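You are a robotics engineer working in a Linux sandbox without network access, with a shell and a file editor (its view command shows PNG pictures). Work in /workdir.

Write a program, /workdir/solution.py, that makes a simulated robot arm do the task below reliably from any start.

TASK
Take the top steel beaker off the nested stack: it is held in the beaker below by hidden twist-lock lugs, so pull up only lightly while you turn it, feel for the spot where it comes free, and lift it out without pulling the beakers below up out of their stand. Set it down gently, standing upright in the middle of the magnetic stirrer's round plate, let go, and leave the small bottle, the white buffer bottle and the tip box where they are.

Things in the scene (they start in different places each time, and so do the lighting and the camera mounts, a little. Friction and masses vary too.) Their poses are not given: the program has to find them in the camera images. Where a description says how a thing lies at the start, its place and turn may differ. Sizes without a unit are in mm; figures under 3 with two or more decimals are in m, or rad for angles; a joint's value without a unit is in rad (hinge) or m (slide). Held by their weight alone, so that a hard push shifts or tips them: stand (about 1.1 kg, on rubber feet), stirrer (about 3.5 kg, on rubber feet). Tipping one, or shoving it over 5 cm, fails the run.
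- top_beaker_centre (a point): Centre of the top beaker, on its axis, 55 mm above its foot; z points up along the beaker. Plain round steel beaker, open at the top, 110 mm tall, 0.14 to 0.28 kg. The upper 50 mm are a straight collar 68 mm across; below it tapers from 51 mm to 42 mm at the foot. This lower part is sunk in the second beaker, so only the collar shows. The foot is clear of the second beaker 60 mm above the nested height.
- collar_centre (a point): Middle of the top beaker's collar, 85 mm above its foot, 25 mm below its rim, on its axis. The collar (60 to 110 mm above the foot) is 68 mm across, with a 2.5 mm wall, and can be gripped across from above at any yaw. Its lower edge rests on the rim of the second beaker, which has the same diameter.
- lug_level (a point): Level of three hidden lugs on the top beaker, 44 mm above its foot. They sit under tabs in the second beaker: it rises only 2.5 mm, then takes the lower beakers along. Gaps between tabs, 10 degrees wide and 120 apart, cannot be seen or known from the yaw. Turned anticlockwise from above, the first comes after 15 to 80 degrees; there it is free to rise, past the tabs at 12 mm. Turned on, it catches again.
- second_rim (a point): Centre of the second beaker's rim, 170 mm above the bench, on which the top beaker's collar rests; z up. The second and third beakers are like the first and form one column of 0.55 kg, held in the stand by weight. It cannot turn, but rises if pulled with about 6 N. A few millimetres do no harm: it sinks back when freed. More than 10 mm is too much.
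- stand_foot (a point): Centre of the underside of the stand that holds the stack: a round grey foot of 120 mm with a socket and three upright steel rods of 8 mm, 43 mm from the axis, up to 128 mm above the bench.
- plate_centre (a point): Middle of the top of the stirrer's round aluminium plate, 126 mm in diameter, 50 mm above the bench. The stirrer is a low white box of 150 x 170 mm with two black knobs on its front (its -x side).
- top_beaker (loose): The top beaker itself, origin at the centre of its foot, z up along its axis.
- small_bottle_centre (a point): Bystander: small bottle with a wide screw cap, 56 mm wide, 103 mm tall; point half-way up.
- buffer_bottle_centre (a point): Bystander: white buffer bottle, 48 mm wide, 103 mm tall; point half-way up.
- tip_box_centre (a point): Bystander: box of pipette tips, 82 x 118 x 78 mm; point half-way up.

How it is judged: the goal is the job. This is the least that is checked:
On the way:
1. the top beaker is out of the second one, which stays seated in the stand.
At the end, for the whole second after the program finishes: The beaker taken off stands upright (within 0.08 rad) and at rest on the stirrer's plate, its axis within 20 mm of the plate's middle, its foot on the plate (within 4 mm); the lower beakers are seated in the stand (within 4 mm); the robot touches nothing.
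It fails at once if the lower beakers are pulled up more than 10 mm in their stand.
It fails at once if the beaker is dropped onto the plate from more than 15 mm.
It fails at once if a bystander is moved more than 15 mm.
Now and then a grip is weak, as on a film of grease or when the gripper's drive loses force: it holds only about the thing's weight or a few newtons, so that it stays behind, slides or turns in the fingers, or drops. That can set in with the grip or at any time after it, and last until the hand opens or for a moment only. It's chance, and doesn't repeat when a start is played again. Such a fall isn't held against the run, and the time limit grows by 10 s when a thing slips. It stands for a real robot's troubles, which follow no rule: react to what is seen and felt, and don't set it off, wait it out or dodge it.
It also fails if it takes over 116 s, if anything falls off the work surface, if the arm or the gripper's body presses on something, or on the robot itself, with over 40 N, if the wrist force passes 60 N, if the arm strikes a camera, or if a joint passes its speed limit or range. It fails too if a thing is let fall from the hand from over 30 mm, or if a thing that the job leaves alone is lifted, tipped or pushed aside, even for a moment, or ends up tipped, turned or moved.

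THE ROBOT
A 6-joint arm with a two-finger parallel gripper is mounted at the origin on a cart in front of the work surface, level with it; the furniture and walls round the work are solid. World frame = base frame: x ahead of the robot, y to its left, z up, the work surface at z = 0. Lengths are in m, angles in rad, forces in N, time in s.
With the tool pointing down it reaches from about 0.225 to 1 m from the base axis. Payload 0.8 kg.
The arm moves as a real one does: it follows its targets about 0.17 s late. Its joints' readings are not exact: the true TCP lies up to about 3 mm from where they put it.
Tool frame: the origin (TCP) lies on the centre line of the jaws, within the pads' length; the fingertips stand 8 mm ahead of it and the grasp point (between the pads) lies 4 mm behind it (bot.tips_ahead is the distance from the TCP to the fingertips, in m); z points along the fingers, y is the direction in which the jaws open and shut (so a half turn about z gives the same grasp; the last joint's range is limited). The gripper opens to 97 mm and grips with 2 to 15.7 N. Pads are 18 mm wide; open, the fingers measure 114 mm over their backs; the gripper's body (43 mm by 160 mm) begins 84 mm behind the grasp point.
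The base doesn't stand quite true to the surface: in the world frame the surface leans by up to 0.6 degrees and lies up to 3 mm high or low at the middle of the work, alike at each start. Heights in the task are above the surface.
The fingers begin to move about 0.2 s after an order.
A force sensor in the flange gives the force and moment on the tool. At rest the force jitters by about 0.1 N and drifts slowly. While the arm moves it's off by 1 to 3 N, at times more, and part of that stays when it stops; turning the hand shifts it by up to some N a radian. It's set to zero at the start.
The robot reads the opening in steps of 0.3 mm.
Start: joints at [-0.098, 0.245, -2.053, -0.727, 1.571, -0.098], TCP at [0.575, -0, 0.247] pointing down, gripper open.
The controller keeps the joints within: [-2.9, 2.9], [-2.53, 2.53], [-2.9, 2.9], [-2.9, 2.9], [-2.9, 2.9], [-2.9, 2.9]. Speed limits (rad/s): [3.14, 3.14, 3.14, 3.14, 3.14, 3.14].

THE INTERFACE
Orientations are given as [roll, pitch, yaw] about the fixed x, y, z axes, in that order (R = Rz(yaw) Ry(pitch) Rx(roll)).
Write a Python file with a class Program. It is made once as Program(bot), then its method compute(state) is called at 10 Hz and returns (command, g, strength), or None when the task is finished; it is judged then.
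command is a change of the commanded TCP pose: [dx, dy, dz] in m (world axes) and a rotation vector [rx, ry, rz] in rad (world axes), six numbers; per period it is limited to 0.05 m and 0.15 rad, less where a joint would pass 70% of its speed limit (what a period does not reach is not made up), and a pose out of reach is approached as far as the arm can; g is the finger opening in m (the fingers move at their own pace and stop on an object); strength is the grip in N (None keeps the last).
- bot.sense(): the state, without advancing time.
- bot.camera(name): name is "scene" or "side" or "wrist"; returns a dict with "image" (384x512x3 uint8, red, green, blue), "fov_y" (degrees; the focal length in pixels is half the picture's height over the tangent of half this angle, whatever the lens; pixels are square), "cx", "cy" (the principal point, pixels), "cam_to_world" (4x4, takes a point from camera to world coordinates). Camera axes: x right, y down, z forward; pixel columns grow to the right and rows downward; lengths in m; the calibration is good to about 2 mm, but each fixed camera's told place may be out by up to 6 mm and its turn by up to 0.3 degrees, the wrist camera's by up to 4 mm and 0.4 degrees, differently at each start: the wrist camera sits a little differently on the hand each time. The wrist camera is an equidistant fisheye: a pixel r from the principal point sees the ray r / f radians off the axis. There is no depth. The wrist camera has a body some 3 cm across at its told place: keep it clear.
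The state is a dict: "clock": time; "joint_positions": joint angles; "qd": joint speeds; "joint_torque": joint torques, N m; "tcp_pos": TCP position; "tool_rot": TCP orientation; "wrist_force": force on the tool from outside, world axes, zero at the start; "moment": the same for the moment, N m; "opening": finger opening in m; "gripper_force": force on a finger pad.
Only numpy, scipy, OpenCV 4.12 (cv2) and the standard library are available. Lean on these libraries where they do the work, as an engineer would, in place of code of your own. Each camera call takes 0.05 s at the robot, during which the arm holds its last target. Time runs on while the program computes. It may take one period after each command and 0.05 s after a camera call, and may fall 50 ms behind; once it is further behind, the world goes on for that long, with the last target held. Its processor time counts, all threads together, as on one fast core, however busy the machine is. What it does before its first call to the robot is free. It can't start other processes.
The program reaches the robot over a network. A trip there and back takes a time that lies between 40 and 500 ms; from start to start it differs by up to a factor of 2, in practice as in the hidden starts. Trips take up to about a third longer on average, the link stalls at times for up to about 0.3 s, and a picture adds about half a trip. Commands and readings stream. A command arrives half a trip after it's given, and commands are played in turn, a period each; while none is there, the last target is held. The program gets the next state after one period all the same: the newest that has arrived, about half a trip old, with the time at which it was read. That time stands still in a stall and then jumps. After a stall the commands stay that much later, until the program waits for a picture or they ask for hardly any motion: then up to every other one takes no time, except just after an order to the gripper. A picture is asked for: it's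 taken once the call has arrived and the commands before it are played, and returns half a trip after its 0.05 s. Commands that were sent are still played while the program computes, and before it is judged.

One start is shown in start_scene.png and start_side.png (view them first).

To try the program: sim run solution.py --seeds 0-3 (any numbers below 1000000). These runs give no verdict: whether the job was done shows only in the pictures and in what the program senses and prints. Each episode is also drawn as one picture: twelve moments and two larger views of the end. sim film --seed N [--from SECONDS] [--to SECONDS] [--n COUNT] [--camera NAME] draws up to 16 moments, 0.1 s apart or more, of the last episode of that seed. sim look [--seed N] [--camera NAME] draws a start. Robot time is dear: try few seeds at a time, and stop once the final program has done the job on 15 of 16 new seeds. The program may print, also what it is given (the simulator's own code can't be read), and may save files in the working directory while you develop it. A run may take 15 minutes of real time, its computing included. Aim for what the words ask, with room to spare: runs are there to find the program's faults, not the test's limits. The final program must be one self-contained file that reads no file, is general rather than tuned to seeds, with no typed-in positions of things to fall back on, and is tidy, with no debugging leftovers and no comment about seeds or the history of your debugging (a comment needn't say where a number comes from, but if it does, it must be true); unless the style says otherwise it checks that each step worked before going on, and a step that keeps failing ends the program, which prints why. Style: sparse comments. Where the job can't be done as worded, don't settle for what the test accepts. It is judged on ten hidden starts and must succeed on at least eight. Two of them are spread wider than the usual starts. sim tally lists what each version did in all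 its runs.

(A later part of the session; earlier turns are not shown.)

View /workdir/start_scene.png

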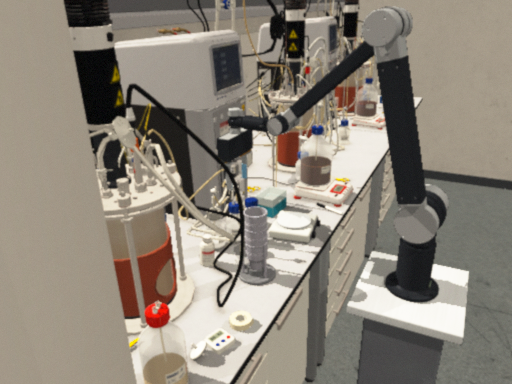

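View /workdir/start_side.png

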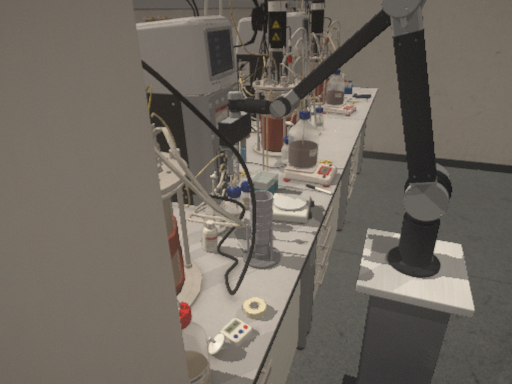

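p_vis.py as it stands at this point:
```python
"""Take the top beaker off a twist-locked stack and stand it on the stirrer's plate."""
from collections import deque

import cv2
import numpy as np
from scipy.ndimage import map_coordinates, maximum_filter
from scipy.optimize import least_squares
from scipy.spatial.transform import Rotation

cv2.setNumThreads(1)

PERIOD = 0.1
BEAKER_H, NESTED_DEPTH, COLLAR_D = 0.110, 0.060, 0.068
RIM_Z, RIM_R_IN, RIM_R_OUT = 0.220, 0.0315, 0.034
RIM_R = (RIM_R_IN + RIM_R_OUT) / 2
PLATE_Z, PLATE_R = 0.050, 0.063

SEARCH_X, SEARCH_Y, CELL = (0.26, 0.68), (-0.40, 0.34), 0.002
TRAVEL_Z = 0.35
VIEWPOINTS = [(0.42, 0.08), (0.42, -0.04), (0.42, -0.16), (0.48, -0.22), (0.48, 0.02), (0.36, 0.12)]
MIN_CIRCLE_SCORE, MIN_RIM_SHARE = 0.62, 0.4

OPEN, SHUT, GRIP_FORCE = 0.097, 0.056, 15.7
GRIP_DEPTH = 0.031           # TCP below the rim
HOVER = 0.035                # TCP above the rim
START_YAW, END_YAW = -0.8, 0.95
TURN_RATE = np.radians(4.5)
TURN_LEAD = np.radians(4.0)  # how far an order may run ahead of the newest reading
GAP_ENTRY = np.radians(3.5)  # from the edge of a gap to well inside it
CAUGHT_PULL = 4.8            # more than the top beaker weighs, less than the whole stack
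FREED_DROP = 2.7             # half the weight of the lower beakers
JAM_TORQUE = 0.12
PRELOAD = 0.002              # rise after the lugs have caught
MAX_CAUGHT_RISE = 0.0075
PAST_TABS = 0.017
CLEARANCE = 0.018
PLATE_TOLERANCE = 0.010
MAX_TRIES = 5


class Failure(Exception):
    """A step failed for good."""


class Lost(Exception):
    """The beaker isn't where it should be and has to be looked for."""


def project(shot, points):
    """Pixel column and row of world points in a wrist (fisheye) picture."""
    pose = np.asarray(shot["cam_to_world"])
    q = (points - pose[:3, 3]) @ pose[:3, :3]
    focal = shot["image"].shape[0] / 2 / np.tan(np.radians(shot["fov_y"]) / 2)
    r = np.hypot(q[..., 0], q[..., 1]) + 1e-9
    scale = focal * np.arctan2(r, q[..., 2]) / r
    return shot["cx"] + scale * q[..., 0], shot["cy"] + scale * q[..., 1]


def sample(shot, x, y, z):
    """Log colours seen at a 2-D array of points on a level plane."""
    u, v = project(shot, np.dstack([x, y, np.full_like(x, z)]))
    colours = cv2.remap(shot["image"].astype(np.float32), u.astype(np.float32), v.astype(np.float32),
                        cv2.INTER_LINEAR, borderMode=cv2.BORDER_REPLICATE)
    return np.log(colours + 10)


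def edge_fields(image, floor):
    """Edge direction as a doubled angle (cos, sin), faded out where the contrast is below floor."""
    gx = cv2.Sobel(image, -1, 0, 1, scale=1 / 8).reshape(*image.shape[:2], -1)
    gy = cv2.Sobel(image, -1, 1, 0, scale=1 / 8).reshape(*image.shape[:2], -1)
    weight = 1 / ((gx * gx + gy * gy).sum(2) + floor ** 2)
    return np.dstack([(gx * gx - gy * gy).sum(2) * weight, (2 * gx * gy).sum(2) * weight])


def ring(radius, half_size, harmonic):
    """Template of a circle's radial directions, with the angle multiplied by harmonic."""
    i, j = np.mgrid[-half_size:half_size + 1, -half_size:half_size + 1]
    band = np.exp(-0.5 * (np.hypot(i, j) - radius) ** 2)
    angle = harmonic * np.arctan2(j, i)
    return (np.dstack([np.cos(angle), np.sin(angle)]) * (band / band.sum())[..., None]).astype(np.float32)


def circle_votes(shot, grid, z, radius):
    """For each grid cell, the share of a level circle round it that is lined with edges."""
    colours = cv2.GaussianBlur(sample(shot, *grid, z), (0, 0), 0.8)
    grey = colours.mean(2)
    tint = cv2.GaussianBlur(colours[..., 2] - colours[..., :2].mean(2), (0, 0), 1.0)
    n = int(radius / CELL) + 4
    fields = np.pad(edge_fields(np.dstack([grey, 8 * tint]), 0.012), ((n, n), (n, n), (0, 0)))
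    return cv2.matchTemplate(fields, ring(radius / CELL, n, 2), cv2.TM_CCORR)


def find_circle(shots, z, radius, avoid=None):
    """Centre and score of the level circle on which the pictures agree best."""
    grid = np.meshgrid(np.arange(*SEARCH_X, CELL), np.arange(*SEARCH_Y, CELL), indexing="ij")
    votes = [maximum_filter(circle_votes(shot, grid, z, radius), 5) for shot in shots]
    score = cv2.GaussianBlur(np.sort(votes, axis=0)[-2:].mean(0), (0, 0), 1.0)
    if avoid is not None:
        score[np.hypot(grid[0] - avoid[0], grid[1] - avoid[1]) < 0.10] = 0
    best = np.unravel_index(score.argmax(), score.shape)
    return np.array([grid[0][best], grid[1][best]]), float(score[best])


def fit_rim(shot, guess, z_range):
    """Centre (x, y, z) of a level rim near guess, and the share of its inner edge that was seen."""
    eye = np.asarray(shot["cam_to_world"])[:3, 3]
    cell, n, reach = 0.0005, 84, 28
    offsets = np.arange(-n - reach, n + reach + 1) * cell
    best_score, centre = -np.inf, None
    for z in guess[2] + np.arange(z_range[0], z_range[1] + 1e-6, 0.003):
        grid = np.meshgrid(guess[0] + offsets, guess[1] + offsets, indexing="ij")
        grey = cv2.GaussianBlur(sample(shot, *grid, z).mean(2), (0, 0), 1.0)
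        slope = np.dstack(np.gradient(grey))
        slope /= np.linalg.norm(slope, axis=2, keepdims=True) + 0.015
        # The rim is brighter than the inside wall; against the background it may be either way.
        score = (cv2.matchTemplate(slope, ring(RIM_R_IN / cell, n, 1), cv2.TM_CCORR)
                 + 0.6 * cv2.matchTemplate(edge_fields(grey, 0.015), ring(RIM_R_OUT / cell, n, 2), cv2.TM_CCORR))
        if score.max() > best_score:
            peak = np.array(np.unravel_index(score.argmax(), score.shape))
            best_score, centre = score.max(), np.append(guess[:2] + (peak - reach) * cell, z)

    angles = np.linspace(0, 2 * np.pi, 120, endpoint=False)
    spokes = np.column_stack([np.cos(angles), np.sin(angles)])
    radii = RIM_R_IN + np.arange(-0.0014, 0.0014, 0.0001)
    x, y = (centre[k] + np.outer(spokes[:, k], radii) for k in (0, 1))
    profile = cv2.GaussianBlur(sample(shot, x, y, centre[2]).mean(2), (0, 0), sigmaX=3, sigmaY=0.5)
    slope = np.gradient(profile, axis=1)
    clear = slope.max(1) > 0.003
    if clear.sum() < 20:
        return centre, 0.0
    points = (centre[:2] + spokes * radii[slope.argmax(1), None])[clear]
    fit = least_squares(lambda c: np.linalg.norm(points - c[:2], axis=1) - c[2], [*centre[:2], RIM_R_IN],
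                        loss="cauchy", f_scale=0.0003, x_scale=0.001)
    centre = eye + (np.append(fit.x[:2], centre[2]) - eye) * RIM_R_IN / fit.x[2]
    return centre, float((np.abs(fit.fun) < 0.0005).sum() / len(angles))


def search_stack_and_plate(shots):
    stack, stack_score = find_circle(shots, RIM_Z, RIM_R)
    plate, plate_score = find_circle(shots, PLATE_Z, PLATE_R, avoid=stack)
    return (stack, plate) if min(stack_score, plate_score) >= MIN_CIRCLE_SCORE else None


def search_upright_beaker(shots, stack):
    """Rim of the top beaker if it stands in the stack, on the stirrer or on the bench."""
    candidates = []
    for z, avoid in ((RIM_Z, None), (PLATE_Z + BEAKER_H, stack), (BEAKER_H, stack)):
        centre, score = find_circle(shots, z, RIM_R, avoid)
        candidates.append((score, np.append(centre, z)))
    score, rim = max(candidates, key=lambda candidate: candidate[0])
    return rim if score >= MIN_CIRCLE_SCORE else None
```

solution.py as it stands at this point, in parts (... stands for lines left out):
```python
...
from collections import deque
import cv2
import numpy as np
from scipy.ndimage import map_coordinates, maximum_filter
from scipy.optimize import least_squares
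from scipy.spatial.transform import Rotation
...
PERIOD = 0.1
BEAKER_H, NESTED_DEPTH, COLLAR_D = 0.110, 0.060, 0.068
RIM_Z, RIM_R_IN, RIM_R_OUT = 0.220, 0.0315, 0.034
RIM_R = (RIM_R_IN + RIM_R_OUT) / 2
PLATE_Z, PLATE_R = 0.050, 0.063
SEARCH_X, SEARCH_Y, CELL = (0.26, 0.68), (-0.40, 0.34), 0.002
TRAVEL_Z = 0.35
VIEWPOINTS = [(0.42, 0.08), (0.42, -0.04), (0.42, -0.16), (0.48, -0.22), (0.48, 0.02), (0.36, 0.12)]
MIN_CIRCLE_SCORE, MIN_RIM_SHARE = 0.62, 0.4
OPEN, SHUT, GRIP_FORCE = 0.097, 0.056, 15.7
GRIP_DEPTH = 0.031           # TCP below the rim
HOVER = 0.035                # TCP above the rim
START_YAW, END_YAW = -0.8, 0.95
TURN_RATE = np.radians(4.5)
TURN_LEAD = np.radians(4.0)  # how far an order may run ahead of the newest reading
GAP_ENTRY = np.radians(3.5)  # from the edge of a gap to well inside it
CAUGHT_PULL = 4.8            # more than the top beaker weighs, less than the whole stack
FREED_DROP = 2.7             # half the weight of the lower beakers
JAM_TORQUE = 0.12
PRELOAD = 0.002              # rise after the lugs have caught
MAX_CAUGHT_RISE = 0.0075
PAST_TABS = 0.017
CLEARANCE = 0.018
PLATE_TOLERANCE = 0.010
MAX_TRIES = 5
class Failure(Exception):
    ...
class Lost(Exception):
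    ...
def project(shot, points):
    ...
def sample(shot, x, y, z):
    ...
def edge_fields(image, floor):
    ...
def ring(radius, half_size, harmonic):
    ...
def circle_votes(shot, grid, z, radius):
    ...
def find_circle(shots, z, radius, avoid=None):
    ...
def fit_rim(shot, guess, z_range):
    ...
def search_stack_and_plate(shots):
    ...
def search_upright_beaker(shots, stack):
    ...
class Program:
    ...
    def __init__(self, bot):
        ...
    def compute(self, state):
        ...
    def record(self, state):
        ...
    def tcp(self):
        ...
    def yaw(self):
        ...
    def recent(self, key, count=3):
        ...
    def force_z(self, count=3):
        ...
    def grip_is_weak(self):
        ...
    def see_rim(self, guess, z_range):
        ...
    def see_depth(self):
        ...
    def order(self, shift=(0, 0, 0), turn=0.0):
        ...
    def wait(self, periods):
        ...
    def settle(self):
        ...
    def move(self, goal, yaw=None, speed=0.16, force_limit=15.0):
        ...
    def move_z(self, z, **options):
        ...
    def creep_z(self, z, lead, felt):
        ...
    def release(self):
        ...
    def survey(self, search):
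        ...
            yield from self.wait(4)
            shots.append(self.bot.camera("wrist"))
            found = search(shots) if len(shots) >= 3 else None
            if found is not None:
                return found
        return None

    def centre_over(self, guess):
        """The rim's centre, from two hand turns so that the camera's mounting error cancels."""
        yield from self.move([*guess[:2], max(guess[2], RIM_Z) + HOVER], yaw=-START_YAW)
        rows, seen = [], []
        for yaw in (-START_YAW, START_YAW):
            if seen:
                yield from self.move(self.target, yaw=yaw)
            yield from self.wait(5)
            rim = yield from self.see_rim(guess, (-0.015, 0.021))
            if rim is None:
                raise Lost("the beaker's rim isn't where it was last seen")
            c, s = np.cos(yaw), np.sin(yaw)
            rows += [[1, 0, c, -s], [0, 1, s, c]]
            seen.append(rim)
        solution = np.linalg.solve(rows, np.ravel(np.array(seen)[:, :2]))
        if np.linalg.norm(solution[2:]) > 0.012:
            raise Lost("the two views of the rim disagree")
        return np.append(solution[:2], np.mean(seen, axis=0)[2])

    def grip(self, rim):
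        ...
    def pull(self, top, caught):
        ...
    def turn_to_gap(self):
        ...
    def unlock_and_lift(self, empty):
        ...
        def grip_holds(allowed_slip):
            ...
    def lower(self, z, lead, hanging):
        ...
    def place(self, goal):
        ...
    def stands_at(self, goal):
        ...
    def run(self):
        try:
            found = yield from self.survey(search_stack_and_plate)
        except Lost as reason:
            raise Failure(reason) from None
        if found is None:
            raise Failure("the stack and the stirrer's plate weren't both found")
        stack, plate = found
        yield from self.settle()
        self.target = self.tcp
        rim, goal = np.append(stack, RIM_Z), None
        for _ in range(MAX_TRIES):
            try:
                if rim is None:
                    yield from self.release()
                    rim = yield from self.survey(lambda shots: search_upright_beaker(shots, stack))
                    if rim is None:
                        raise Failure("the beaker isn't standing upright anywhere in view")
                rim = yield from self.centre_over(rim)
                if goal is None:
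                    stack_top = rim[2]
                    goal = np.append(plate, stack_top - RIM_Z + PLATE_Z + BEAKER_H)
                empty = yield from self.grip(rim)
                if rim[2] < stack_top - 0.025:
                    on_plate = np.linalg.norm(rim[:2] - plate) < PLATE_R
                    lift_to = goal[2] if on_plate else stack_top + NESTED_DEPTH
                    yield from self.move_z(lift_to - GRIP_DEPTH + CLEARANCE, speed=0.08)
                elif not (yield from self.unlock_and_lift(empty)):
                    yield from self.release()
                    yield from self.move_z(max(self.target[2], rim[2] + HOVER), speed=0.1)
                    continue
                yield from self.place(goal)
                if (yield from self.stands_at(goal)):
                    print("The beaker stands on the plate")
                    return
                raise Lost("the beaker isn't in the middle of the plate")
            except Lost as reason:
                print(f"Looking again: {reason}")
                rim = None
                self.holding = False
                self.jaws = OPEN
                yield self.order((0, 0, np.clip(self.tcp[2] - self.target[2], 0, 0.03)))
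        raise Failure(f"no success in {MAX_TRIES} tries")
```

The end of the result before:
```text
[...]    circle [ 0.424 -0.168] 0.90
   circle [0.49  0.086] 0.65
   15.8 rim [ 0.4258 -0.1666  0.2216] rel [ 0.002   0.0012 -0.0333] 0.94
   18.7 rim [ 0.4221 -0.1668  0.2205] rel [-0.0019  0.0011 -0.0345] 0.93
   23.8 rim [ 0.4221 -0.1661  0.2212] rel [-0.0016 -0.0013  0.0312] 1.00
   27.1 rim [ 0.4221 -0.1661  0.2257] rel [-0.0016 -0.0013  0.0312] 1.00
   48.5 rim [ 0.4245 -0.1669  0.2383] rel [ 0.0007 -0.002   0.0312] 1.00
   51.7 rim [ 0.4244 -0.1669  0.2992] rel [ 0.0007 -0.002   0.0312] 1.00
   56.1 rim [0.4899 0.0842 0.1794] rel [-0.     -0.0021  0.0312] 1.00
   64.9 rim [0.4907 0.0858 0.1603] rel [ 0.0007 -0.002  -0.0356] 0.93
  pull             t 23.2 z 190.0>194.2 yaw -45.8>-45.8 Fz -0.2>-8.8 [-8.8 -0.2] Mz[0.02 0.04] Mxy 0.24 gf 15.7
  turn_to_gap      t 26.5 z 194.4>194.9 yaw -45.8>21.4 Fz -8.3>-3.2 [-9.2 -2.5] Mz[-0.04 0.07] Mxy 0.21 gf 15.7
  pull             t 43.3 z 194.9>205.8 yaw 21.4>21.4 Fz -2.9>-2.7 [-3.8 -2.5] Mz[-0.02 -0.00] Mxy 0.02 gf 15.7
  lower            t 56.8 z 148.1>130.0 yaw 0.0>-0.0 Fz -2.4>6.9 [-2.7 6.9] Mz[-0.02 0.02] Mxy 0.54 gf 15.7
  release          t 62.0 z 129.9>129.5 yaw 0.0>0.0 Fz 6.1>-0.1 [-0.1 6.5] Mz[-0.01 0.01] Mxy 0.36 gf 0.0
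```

```bash
cd /workdir; python3 -c "
import cv2,numpy as np,pickle,vis
r=[]
for f,ix in (('1799222605091',(0,1,2,3)),('1799222649673',(0,1,2,3)),('1799222708341',(0,1,2,4)),('1799222648161',(1,2,3,4))):
    D=pickle.load(open('data/r_%s.pk'%f,'rb'))[0]
    r.append(np.hstack([D[i]['image'][:,:,::-1] for i in ix]))
cv2.imwrite('m.png',np.vstack(r))
"
```

View /workdir/m.png

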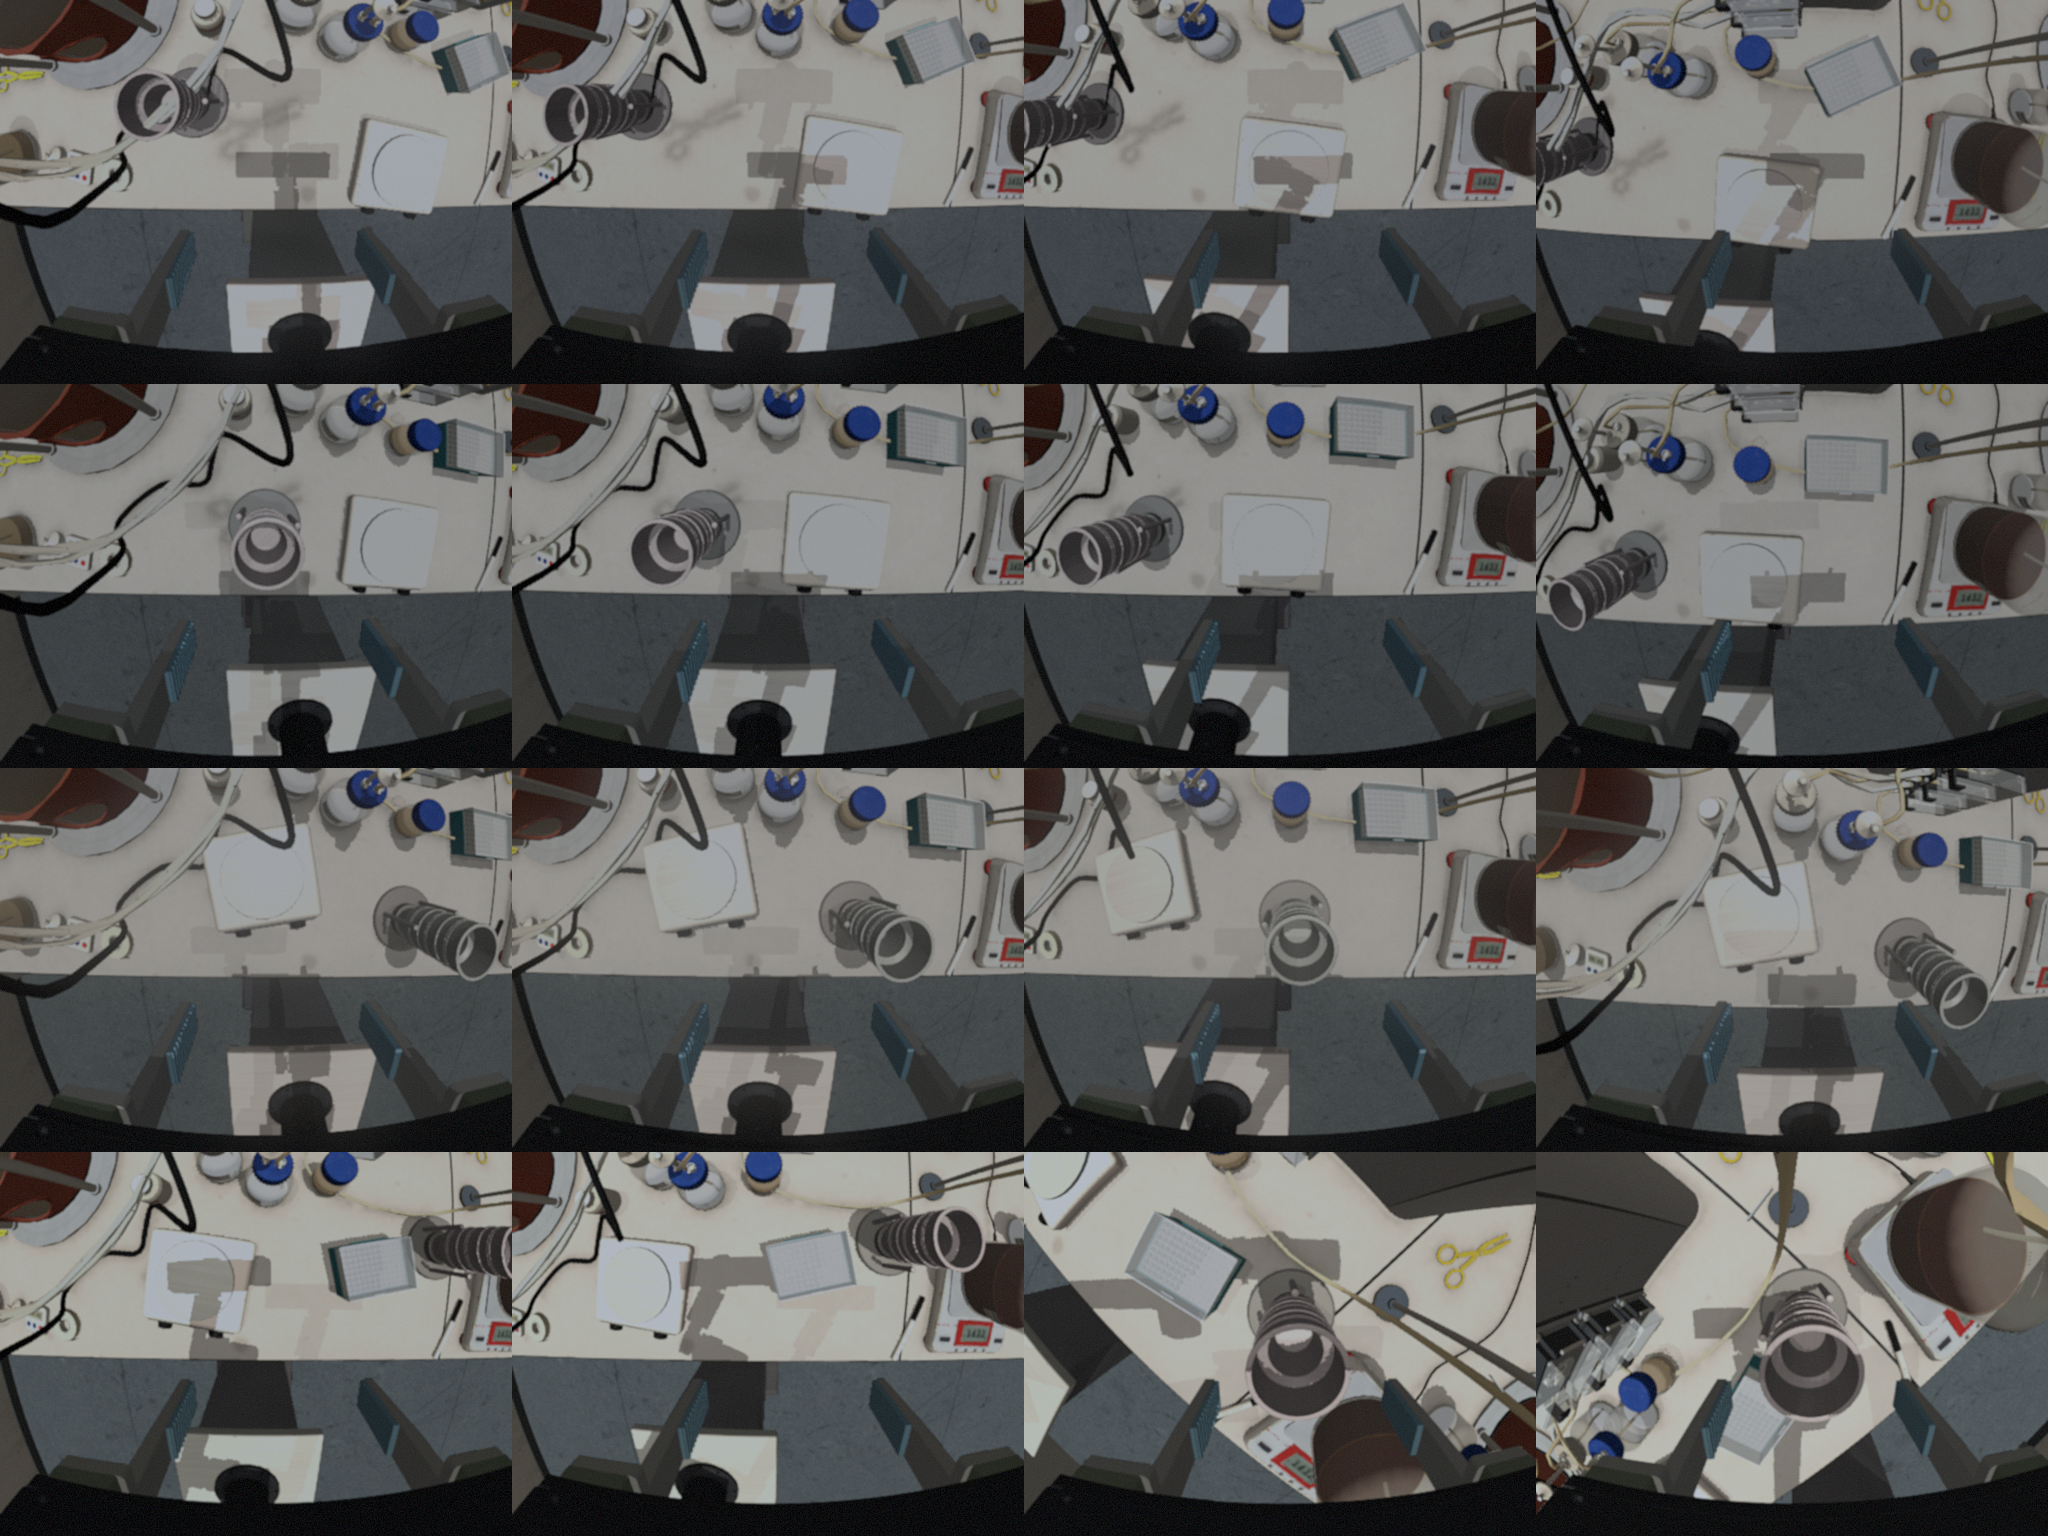

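```bash
cd /workdir; cat > t2.py <<'E'
import p_vis
from p_vis import *
import pickle,glob,time
SS=[pickle.load(open(f,'rb'))[0][4:7] for f in sorted(glob.glob('data/e1_*'))]+[pickle.load(open(f,'rb'))[0][:3] for f in sorted(glob.glob('data/r_*'))]
p_vis.SEARCH_Y=(-.46,.36)
grid = np.meshgrid(np.arange(*SEARCH_X, CELL), np.arange(*p_vis.SEARCH_Y, CELL), indexing="ij")
T=[]
for S in SS:
    a,_=find_circle(S,RIM_Z,RIM_R); T.append((a,find_circle(S,PLATE_Z,PLATE_R,a)[0]))
def votes(shot,sg,tw,fl,k,kf,z=PLATE_Z,radius=PLATE_R):
    colours = cv2.GaussianBlur(sample(shot, *grid, z), (0, 0), sg)
    grey = colours.mean(2)
    tint = cv2.GaussianBlur(colours[..., 2] - colours[..., :2].mean(2), (0, 0), 1.0)
    n = int(radius / CELL) + 4
    fields = np.pad(edge_fields(np.dstack([grey, tw * tint]), fl), ((n, n), (n, n), (0, 0)))
    v=cv2.matchTemplate(fields, ring(radius / CELL, n, 2), cv2.TM_CCORR)
    e=np.linalg.norm(edge_fields(grey,kf),axis=2)
    d=cv2.getStructuringElement(cv2.MORPH_ELLIPSE,(55,55)).astype('f'); 
    return v-k*cv2.filter2D(e,-1,d/d.sum())
for par in [(.8,8,.012,0,.02),(.8,8,.012,.5,.02),(.8,8,.012,1,.02),(.8,4,.006,.7,.02),(.5,4,.006,.7,.02),(.5,2,.004,.7,.02),(.5,3,.006,.7,.01),(.5,3,.003,.7,.01)]:
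  for top in (2,):
    o=[]
    for S,(a,b) in zip(SS,T):
        v=[maximum_filter(votes(s,*par),5) for s in S]; sc=cv2.GaussianBlur(np.sort(v,0)[-top:].mean(0),(0,0),1)
        m=np.hypot(grid[0]-b[0],grid[1]-b[1]); o.append((sc[m<.012].max(),sc[(m>.025)&(np.hypot(grid[0]-a[0],grid[1]-a[1])>.1)].max()))
    o=np.array(o); print(par,top,'min true %.2f max false %.2f min margin %.2f'%(o[:,0].min(),o[:,1].max(),(o[:,0]-o[:,1]).min()),' '.join('%.2f/%.2f'%tuple(x) for x in o))
D=pickle.load(open('data/r_1799222648161.pk','rb'))[0]
r=[]
for c in D[3:5]:
    im=cv2.resize(c['image'][:,:,::-1],None,fx=6,fy=6,interpolation=cv2.INTER_CUBIC); ce=c['fit'][2][0]
    for R in (.0315,.034):
        t=np.linspace(0,6.28,40);u,v=project(c,ce+np.c_[R*np.cos(t),R*np.sin(t),0*t])
        for x,y in zip(u,v): cv2.circle(im,(int(x*6+3),int(y*6+3)),2,(0,0,255),-1)
    r.append(im[150*6:290*6,200*6:340*6])
cv2.imwrite('m.png',np.hstack(r))
E
python3 t2.py
```

View /workdir/m.png

```text
(0.8, 8, 0.012, 0, 0.02) 2 min true 0.53 max false 0.50 min margin 0.04 0.91/0.38 0.81/0.39 0.92/0.47 0.89/0.43 0.78/0.40 0.92/0.45 0.92/0.46 0.90/0.43 0.55/0.44 0.77/0.50 0.78/0.40 0.53/0.49 0.95/0.46 0.60/0.48
(0.8, 8, 0.012, 0.5, 0.02) 2 min true 0.48 max false 0.41 min margin 0.10 0.87/0.36 0.80/0.36 0.91/0.36 0.84/0.29 0.75/0.34 0.89/0.41 0.91/0.37 0.85/0.30 0.48/0.38 0.71/0.40 0.71/0.33 0.53/0.35 0.95/0.35 0.58/0.35
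(0.8, 8, 0.012, 1, 0.02) 2 min true 0.45 max false 0.40 min margin 0.08 0.82/0.35 0.79/0.33 0.89/0.35 0.79/0.21 0.73/0.32 0.87/0.37 0.89/0.36 0.81/0.22 0.45/0.37 0.66/0.40 0.65/0.26 0.53/0.33 0.95/0.33 0.57/0.33
(0.8, 4, 0.006, 0.7, 0.02) 2 min true 0.49 max false 0.41 min margin 0.12 0.83/0.39 0.80/0.38 0.91/0.37 0.81/0.26 0.74/0.36 0.87/0.40 0.91/0.38 0.83/0.27 0.49/0.38 0.71/0.41 0.70/0.32 0.57/0.36 0.95/0.34 0.59/0.36
(0.5, 4, 0.006, 0.7, 0.02) 2 min true 0.50 max false 0.40 min margin 0.13 0.82/0.37 0.79/0.36 0.88/0.36 0.79/0.23 0.74/0.34 0.86/0.39 0.89/0.37 0.81/0.23 0.50/0.37 0.73/0.40 0.70/0.29 0.57/0.34 0.94/0.33 0.61/0.36
(0.5, 2, 0.004, 0.7, 0.02) 2 min true 0.48 max false 0.40 min margin 0.12 0.78/0.38 0.74/0.36 0.87/0.36 0.76/0.24 0.69/0.33 0.83/0.39 0.87/0.37 0.79/0.22 0.48/0.37 0.72/0.40 0.68/0.29 0.55/0.34 0.92/0.33 0.59/0.36
(0.5, 3, 0.006, 0.7, 0.01) 2 min true 0.45 max false 0.38 min margin 0.10 0.73/0.33 0.70/0.29 0.79/0.32 0.68/0.19 0.64/0.27 0.79/0.34 0.79/0.32 0.71/0.17 0.45/0.35 0.67/0.38 0.62/0.24 0.52/0.30 0.91/0.30 0.55/0.30
(0.5, 3, 0.003, 0.7, 0.01) 2 min true 0.52 max false 0.38 min margin 0.18 0.76/0.36 0.77/0.33 0.82/0.34 0.71/0.21 0.71/0.31 0.81/0.36 0.82/0.34 0.73/0.20 0.52/0.34 0.70/0.38 0.65/0.26 0.60/0.33 0.93/0.31 0.61/0.33
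```

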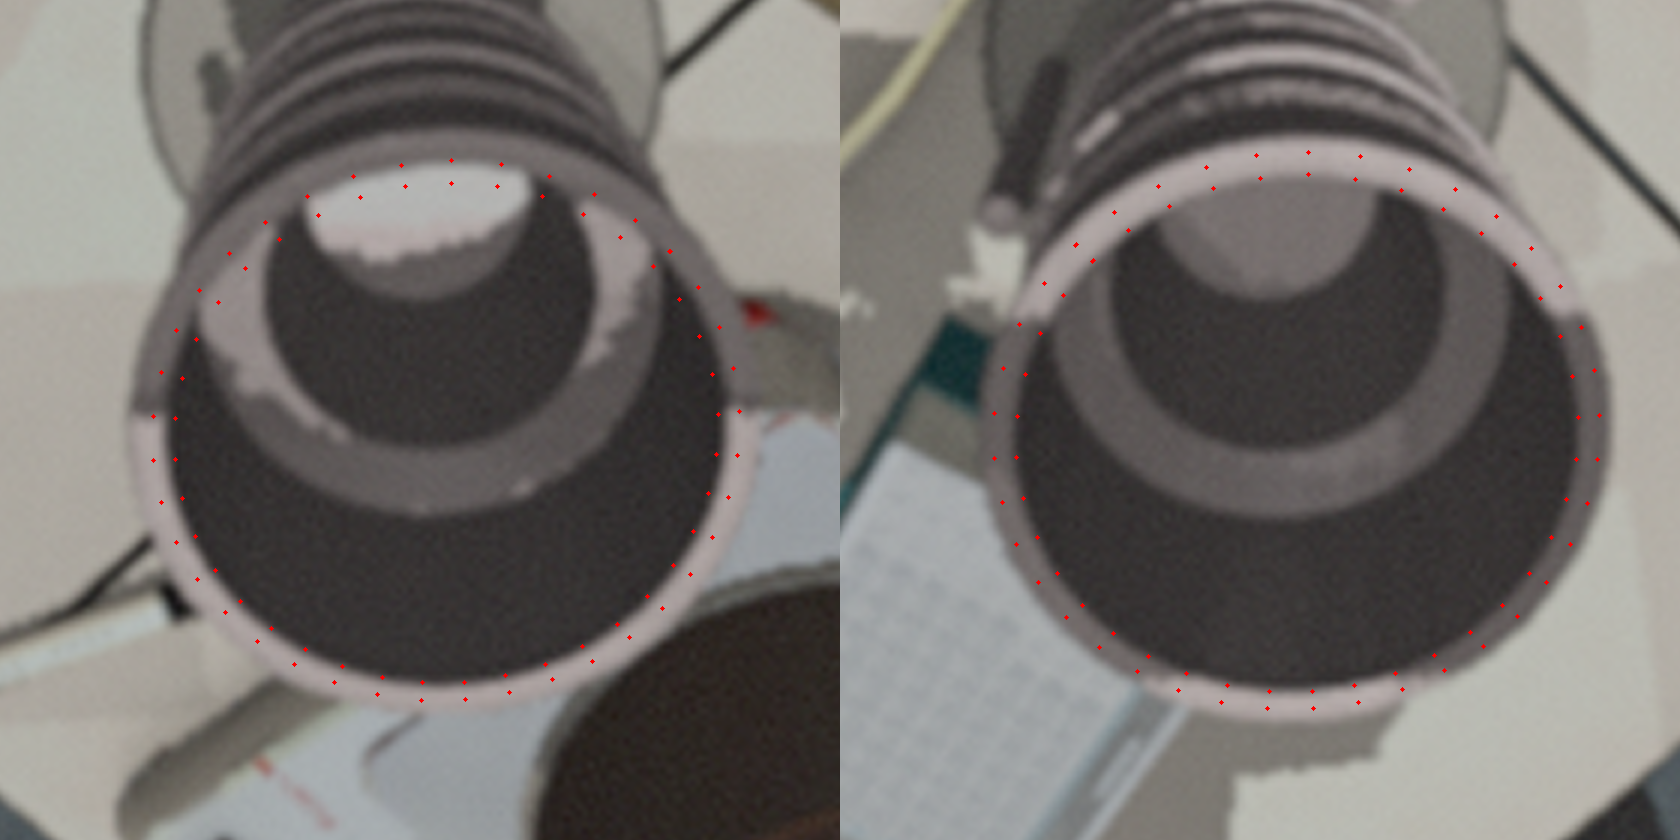

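```bash
cd /workdir; cp p_vis.py p_vis_old.py; python3 - <<'E'
s=open('p_vis.py').read()
s=s.replace('''SEARCH_X, SEARCH_Y, CELL = (0.26, 0.68), (-0.40, 0.34), 0.002''','''CELL = 0.002
GRID = np.meshgrid(np.arange(0.26, 0.68, CELL), np.arange(-0.46, 0.36, CELL), indexing="ij")''')
s=s.replace('PLATE_Z, PLATE_R = 0.050, 0.063\n','PLATE_Z, PLATE_R = 0.050, 0.063\nSTIRRER_SIZE = (0.150, 0.170)\n')
a=s.index('def circle_votes');b=s.index('def fit_rim')
s=s[:a]+'''def box(size, yaw, half_size):
    """Template of the edge directions of a rectangle's outline, as a doubled angle."""
    i, j = np.mgrid[-half_size:half_size + 1, -half_size:half_size + 1]
    u = np.abs(i * np.cos(yaw) + j * np.sin(yaw)) - size[0] / 2
    v = np.abs(j * np.cos(yaw) - i * np.sin(yaw)) - size[1] / 2
    band = np.exp(-0.5 * (np.maximum(u, v) / 1.5) ** 2)
    band *= np.sign(u - v) / band.sum()
    return np.dstack([band * np.cos(2 * yaw), band * np.sin(2 * yaw)]).astype(np.float32)


def correlate(fields, template):
    n = len(template) // 2
    return cv2.matchTemplate(np.pad(fields, ((n, n), (n, n), (0, 0))), template, cv2.TM_CCORR)


def plane_edges(shot, z, floor):
    """Edges of brightness and tint over the search grid, for things at height z."""
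    colours = cv2.GaussianBlur(sample(shot, *GRID, z), (0, 0), 0.5)
    tint = cv2.GaussianBlur(colours[..., 2] - colours[..., :2].mean(2), (0, 0), 1.0)
    return edge_fields(np.dstack([colours.mean(2), 3 * tint]), floor)


def circle_score(edges, radius):
    """For each grid cell, the share of a circle round it that is lined with edges in the two best pictures."""
    template = ring(radius / CELL, int(radius / CELL) + 4, 2)
    votes = [maximum_filter(correlate(fields, template), 5) for fields in edges]
    return cv2.GaussianBlur(np.sort(votes, axis=0)[-2:].mean(0), (0, 0), 1.0)


def best_cell(score, avoid=None):
    if avoid is not None:
        score = np.where(np.hypot(GRID[0] - avoid[0], GRID[1] - avoid[1]) < 0.10, 0, score)
    best = np.unravel_index(score.argmax(), score.shape)
    return np.array([GRID[0][best], GRID[1][best]]), float(score[best])


def find_rim(shots, z, avoid=None):
    return best_cell(circle_score([plane_edges(shot, z, 0.012) for shot in shots], RIM_R), avoid)


def find_plate(shots, avoid):
    """The plate's edge can be very faint, so the outline of the box round it counts too."""
    edges = [plane_edges(shot, PLATE_Z, 0.004) for shot in shots]
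    shared, size = np.mean(edges, axis=0), np.array(STIRRER_SIZE) / CELL
    outline = np.max([correlate(shared, box(size, yaw, 62)) for yaw in np.radians(np.arange(0, 180, 6))], axis=0)
    return best_cell((circle_score(edges, PLATE_R) + maximum_filter(outline, 5)) / 2, avoid)


'''+s[b:]
a=s.index('        # The rim is brighter');b=s.index('        if score.max() > best')
s=s[:a]+'''        edges = edge_fields(grey, 0.015)
        # Both edges of the rim count; it is mostly, but not always, brighter than what lies inside.
        score = (cv2.matchTemplate(edges, both_edges, cv2.TM_CCORR)
                 + 0.5 * cv2.matchTemplate(slope, inner_edge, cv2.TM_CCORR))
'''+s[b:]
s=s.replace('''    best_score, centre = -np.inf, None
''','''    both_edges = ring(RIM_R_IN / cell, n, 2) + ring(RIM_R_OUT / cell, n, 2)
    inner_edge = ring(RIM_R_IN / cell, n, 1)
    best_score, centre = -np.inf, None
''')
s=s.replace('np.arange(-0.0014, 0.0014, 0.0001)','np.arange(-0.0012, 0.0012, 0.0001)').replace('slope = np.gradient(profile, axis=1)','slope = np.abs(np.gradient(profile, axis=1))')
s=s.replace('''find_circle(shots, RIM_Z, RIM_R)''','find_rim(shots, RIM_Z)').replace('find_circle(shots, PLATE_Z, PLATE_R, avoid=stack)','find_plate(shots, avoid=stack)').replace('find_circle(shots, z, RIM_R, avoid)','find_rim(shots, z, avoid)')
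open('p_vis.py','w').write(s)
E
cat > t3.py <<'E'
import p_vis
from p_vis import *
import pickle,glob,time
np.set_printoptions(precision=4,suppress=True,linewidth=200)
SS=[pickle.load(open(f,'rb'))[0][4:7] for f in sorted(glob.glob('data/e1_*'))]+[pickle.load(open(f,'rb'))[0][:3] for f in sorted(glob.glob('data/r_*'))]
bc=p_vis.best_cell
def b2(score,avoid=None):
    p,s=bc(score,avoid); sc=np.where(np.hypot(GRID[0]-p[0],GRID[1]-p[1])<.025,0,score); q,s2=bc(sc,avoid)
    print('%s %.2f/%.2f'%(p,s,s2),end=' | '); return p,s
p_vis.best_cell=b2
for S in SS:
    t=time.process_time(); a,_=find_rim(S,RIM_Z); find_plate(S,a); find_rim(S,.16,a); find_rim(S,.11,a); print('%.2f'%(time.process_time()-t))
for f in sorted(glob.glob('data/r_*')):
    o=[]
    for c in pickle.load(open(f,'rb'))[0]:
        if 'fit' in c:
            g,zr,r=c['fit']; n=fit_rim(c,g,zr); o.append('%.1f:%.2f'%(np.linalg.norm(n[0]-r[0])*1e3,n[1]))
            if 'centre_over' in c['tag']: o.append('(z%.1f)'%(n[0][2]*1e3))
    if o: print(' '.join(o),'| false:',['%.2f'%fit_rim(c,g+d,zr)[1] for d in ([.04,0,0],[0,.06,0],[0,0,.04],[0,0,-.04])])
E
python3 t3.py
```

```text
[ 0.486 -0.224] 0.82/0.44 | [0.424 0.076] 0.72/0.39 | [ 0.59  -0.112] 0.46/0.38 | [ 0.61  -0.138] 0.61/0.46 | 0.49
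[ 0.424 -0.024] 0.80/0.43 | [ 0.464 -0.236] 0.72/0.41 | [ 0.586 -0.134] 0.49/0.41 | [ 0.602 -0.156] 0.65/0.45 | 0.46
[ 0.502 -0.246] 0.87/0.50 | [0.462 0.072] 0.73/0.37 | [ 0.6   -0.206] 0.49/0.47 | [ 0.604 -0.136] 0.66/0.44 | 0.46
[0.516 0.098] 0.87/0.42 | [ 0.452 -0.196] 0.74/0.37 | [ 0.582 -0.096] 0.47/0.43 | [ 0.592 -0.132] 0.59/0.43 | 0.45
[ 0.424 -0.026] 0.84/0.44 | [ 0.464 -0.238] 0.70/0.40 | [ 0.586 -0.126] 0.47/0.47 | [ 0.6   -0.158] 0.62/0.45 | 0.46
[ 0.486 -0.224] 0.83/0.47 | [0.424 0.074] 0.75/0.38 | [ 0.596 -0.112] 0.47/0.39 | [ 0.61 -0.14] 0.57/0.42 | 0.45
[ 0.502 -0.246] 0.86/0.50 | [0.462 0.07 ] 0.73/0.38 | [ 0.588 -0.13 ] 0.47/0.46 | [ 0.604 -0.14 ] 0.59/0.43 | 0.46
[0.516 0.098] 0.86/0.39 | [ 0.452 -0.196] 0.75/0.39 | [ 0.584 -0.1  ] 0.45/0.42 | [ 0.592 -0.134] 0.59/0.45 | 0.44
[0.502 0.196] 0.85/0.43 | [ 0.398 -0.158] 0.61/0.38 | [ 0.576 -0.21 ] 0.43/0.40 | [ 0.63  -0.142] 0.48/0.44 | 0.43
[ 0.53 -0.35] 0.70/0.42 | [0.462 0.068] 0.67/0.41 | [ 0.49  -0.146] 0.45/0.44 | [ 0.626 -0.128] 0.48/0.44 | 0.45
[ 0.438 -0.256] 0.85/0.46 | [0.418 0.024] 0.66/0.36 | [ 0.598 -0.102] 0.44/0.41 | [ 0.622 -0.126] 0.54/0.47 | 0.43
[0.436 0.082] 0.88/0.46 | [ 0.412 -0.136] 0.59/0.37 | [ 0.576 -0.202] 0.46/0.44 | [ 0.586 -0.15 ] 0.53/0.44 | 0.41
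[0.406 0.144] 0.91/0.40 | [ 0.43 -0.26] 0.80/0.48 | [ 0.564 -0.23 ] 0.47/0.45 | [ 0.602 -0.144] 0.65/0.45 | 0.41
[ 0.424 -0.17 ] 0.89/0.42 | [0.49  0.082] 0.53/0.33 | [ 0.576 -0.236] 0.46/0.43 | [ 0.598 -0.154] 0.57/0.42 | 0.42
0.5:0.82 (z220.7) 1.2:0.86 (z221.5) 0.5:0.86 0.5:0.87 0.6:0.78 0.1:0.81 0.1:0.93 0.5:0.84 | false: ['0.37', '0.28', '0.52', '0.69']
0.3:0.87 (z222.6) 7.1:0.57 (z229.2) 0.7:0.86 0.4:0.82 0.5:0.83 0.0:0.81 0.8:0.84 7.6:0.66 | false: ['0.40', '0.13', '0.39', '0.57']
0.3:0.93 (z222.0) 0.8:0.91 (z222.8) 0.0:0.96 1.1:0.97 0.1:0.98 0.1:0.99 0.6:1.00 0.8:0.91 | false: ['0.43', '0.24', '0.69', '0.58']
0.2:1.00 (z217.5) 0.2:0.80 (z217.1) 0.3:0.95 0.1:0.97 0.1:0.99 0.3:1.00 0.0:0.99 0.3:0.99 | false: ['0.38', '0.27', '0.56', '0.80']
5.5:0.99 (z217.1) 0.8:1.00 (z219.4) 0.4:1.00 0.5:1.00 0.5:1.00 0.5:1.00 0.5:1.00 1.4:0.97 | false: ['0.54', '0.29', '0.42', '0.84']
0.4:0.98 (z221.5) 0.6:0.93 (z221.2) 0.6:0.98 0.5:1.00 0.6:0.94 0.6:0.96 0.7:0.92 0.8:0.85 | false: ['0.53', '0.16', '0.51', '0.62']
0.7:0.90 (z222.9) 0.8:0.97 (z222.6) 0.6:1.00 0.6:1.00 0.6:1.00 0.6:1.00 0.5:1.00 0.9:0.93 | false: ['0.44', '0.20', '0.51', '0.88']
0.6:1.00 (z219.9) 0.7:0.99 (z219.6) 0.4:1.00 0.4:1.00 0.5:1.00 0.4:0.98 0.3:0.97 0.7:0.97 | false: ['0.38', '0.29', '0.42', '0.83']
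0.9:0.96 (z222.4) 0.4:0.94 (z220.9) 0.7:0.99 0.7:1.00 0.6:1.00 0.6:1.00 0.5:1.00 0.7:0.93 | false: ['0.40', '0.27', '0.42', '0.85']
```

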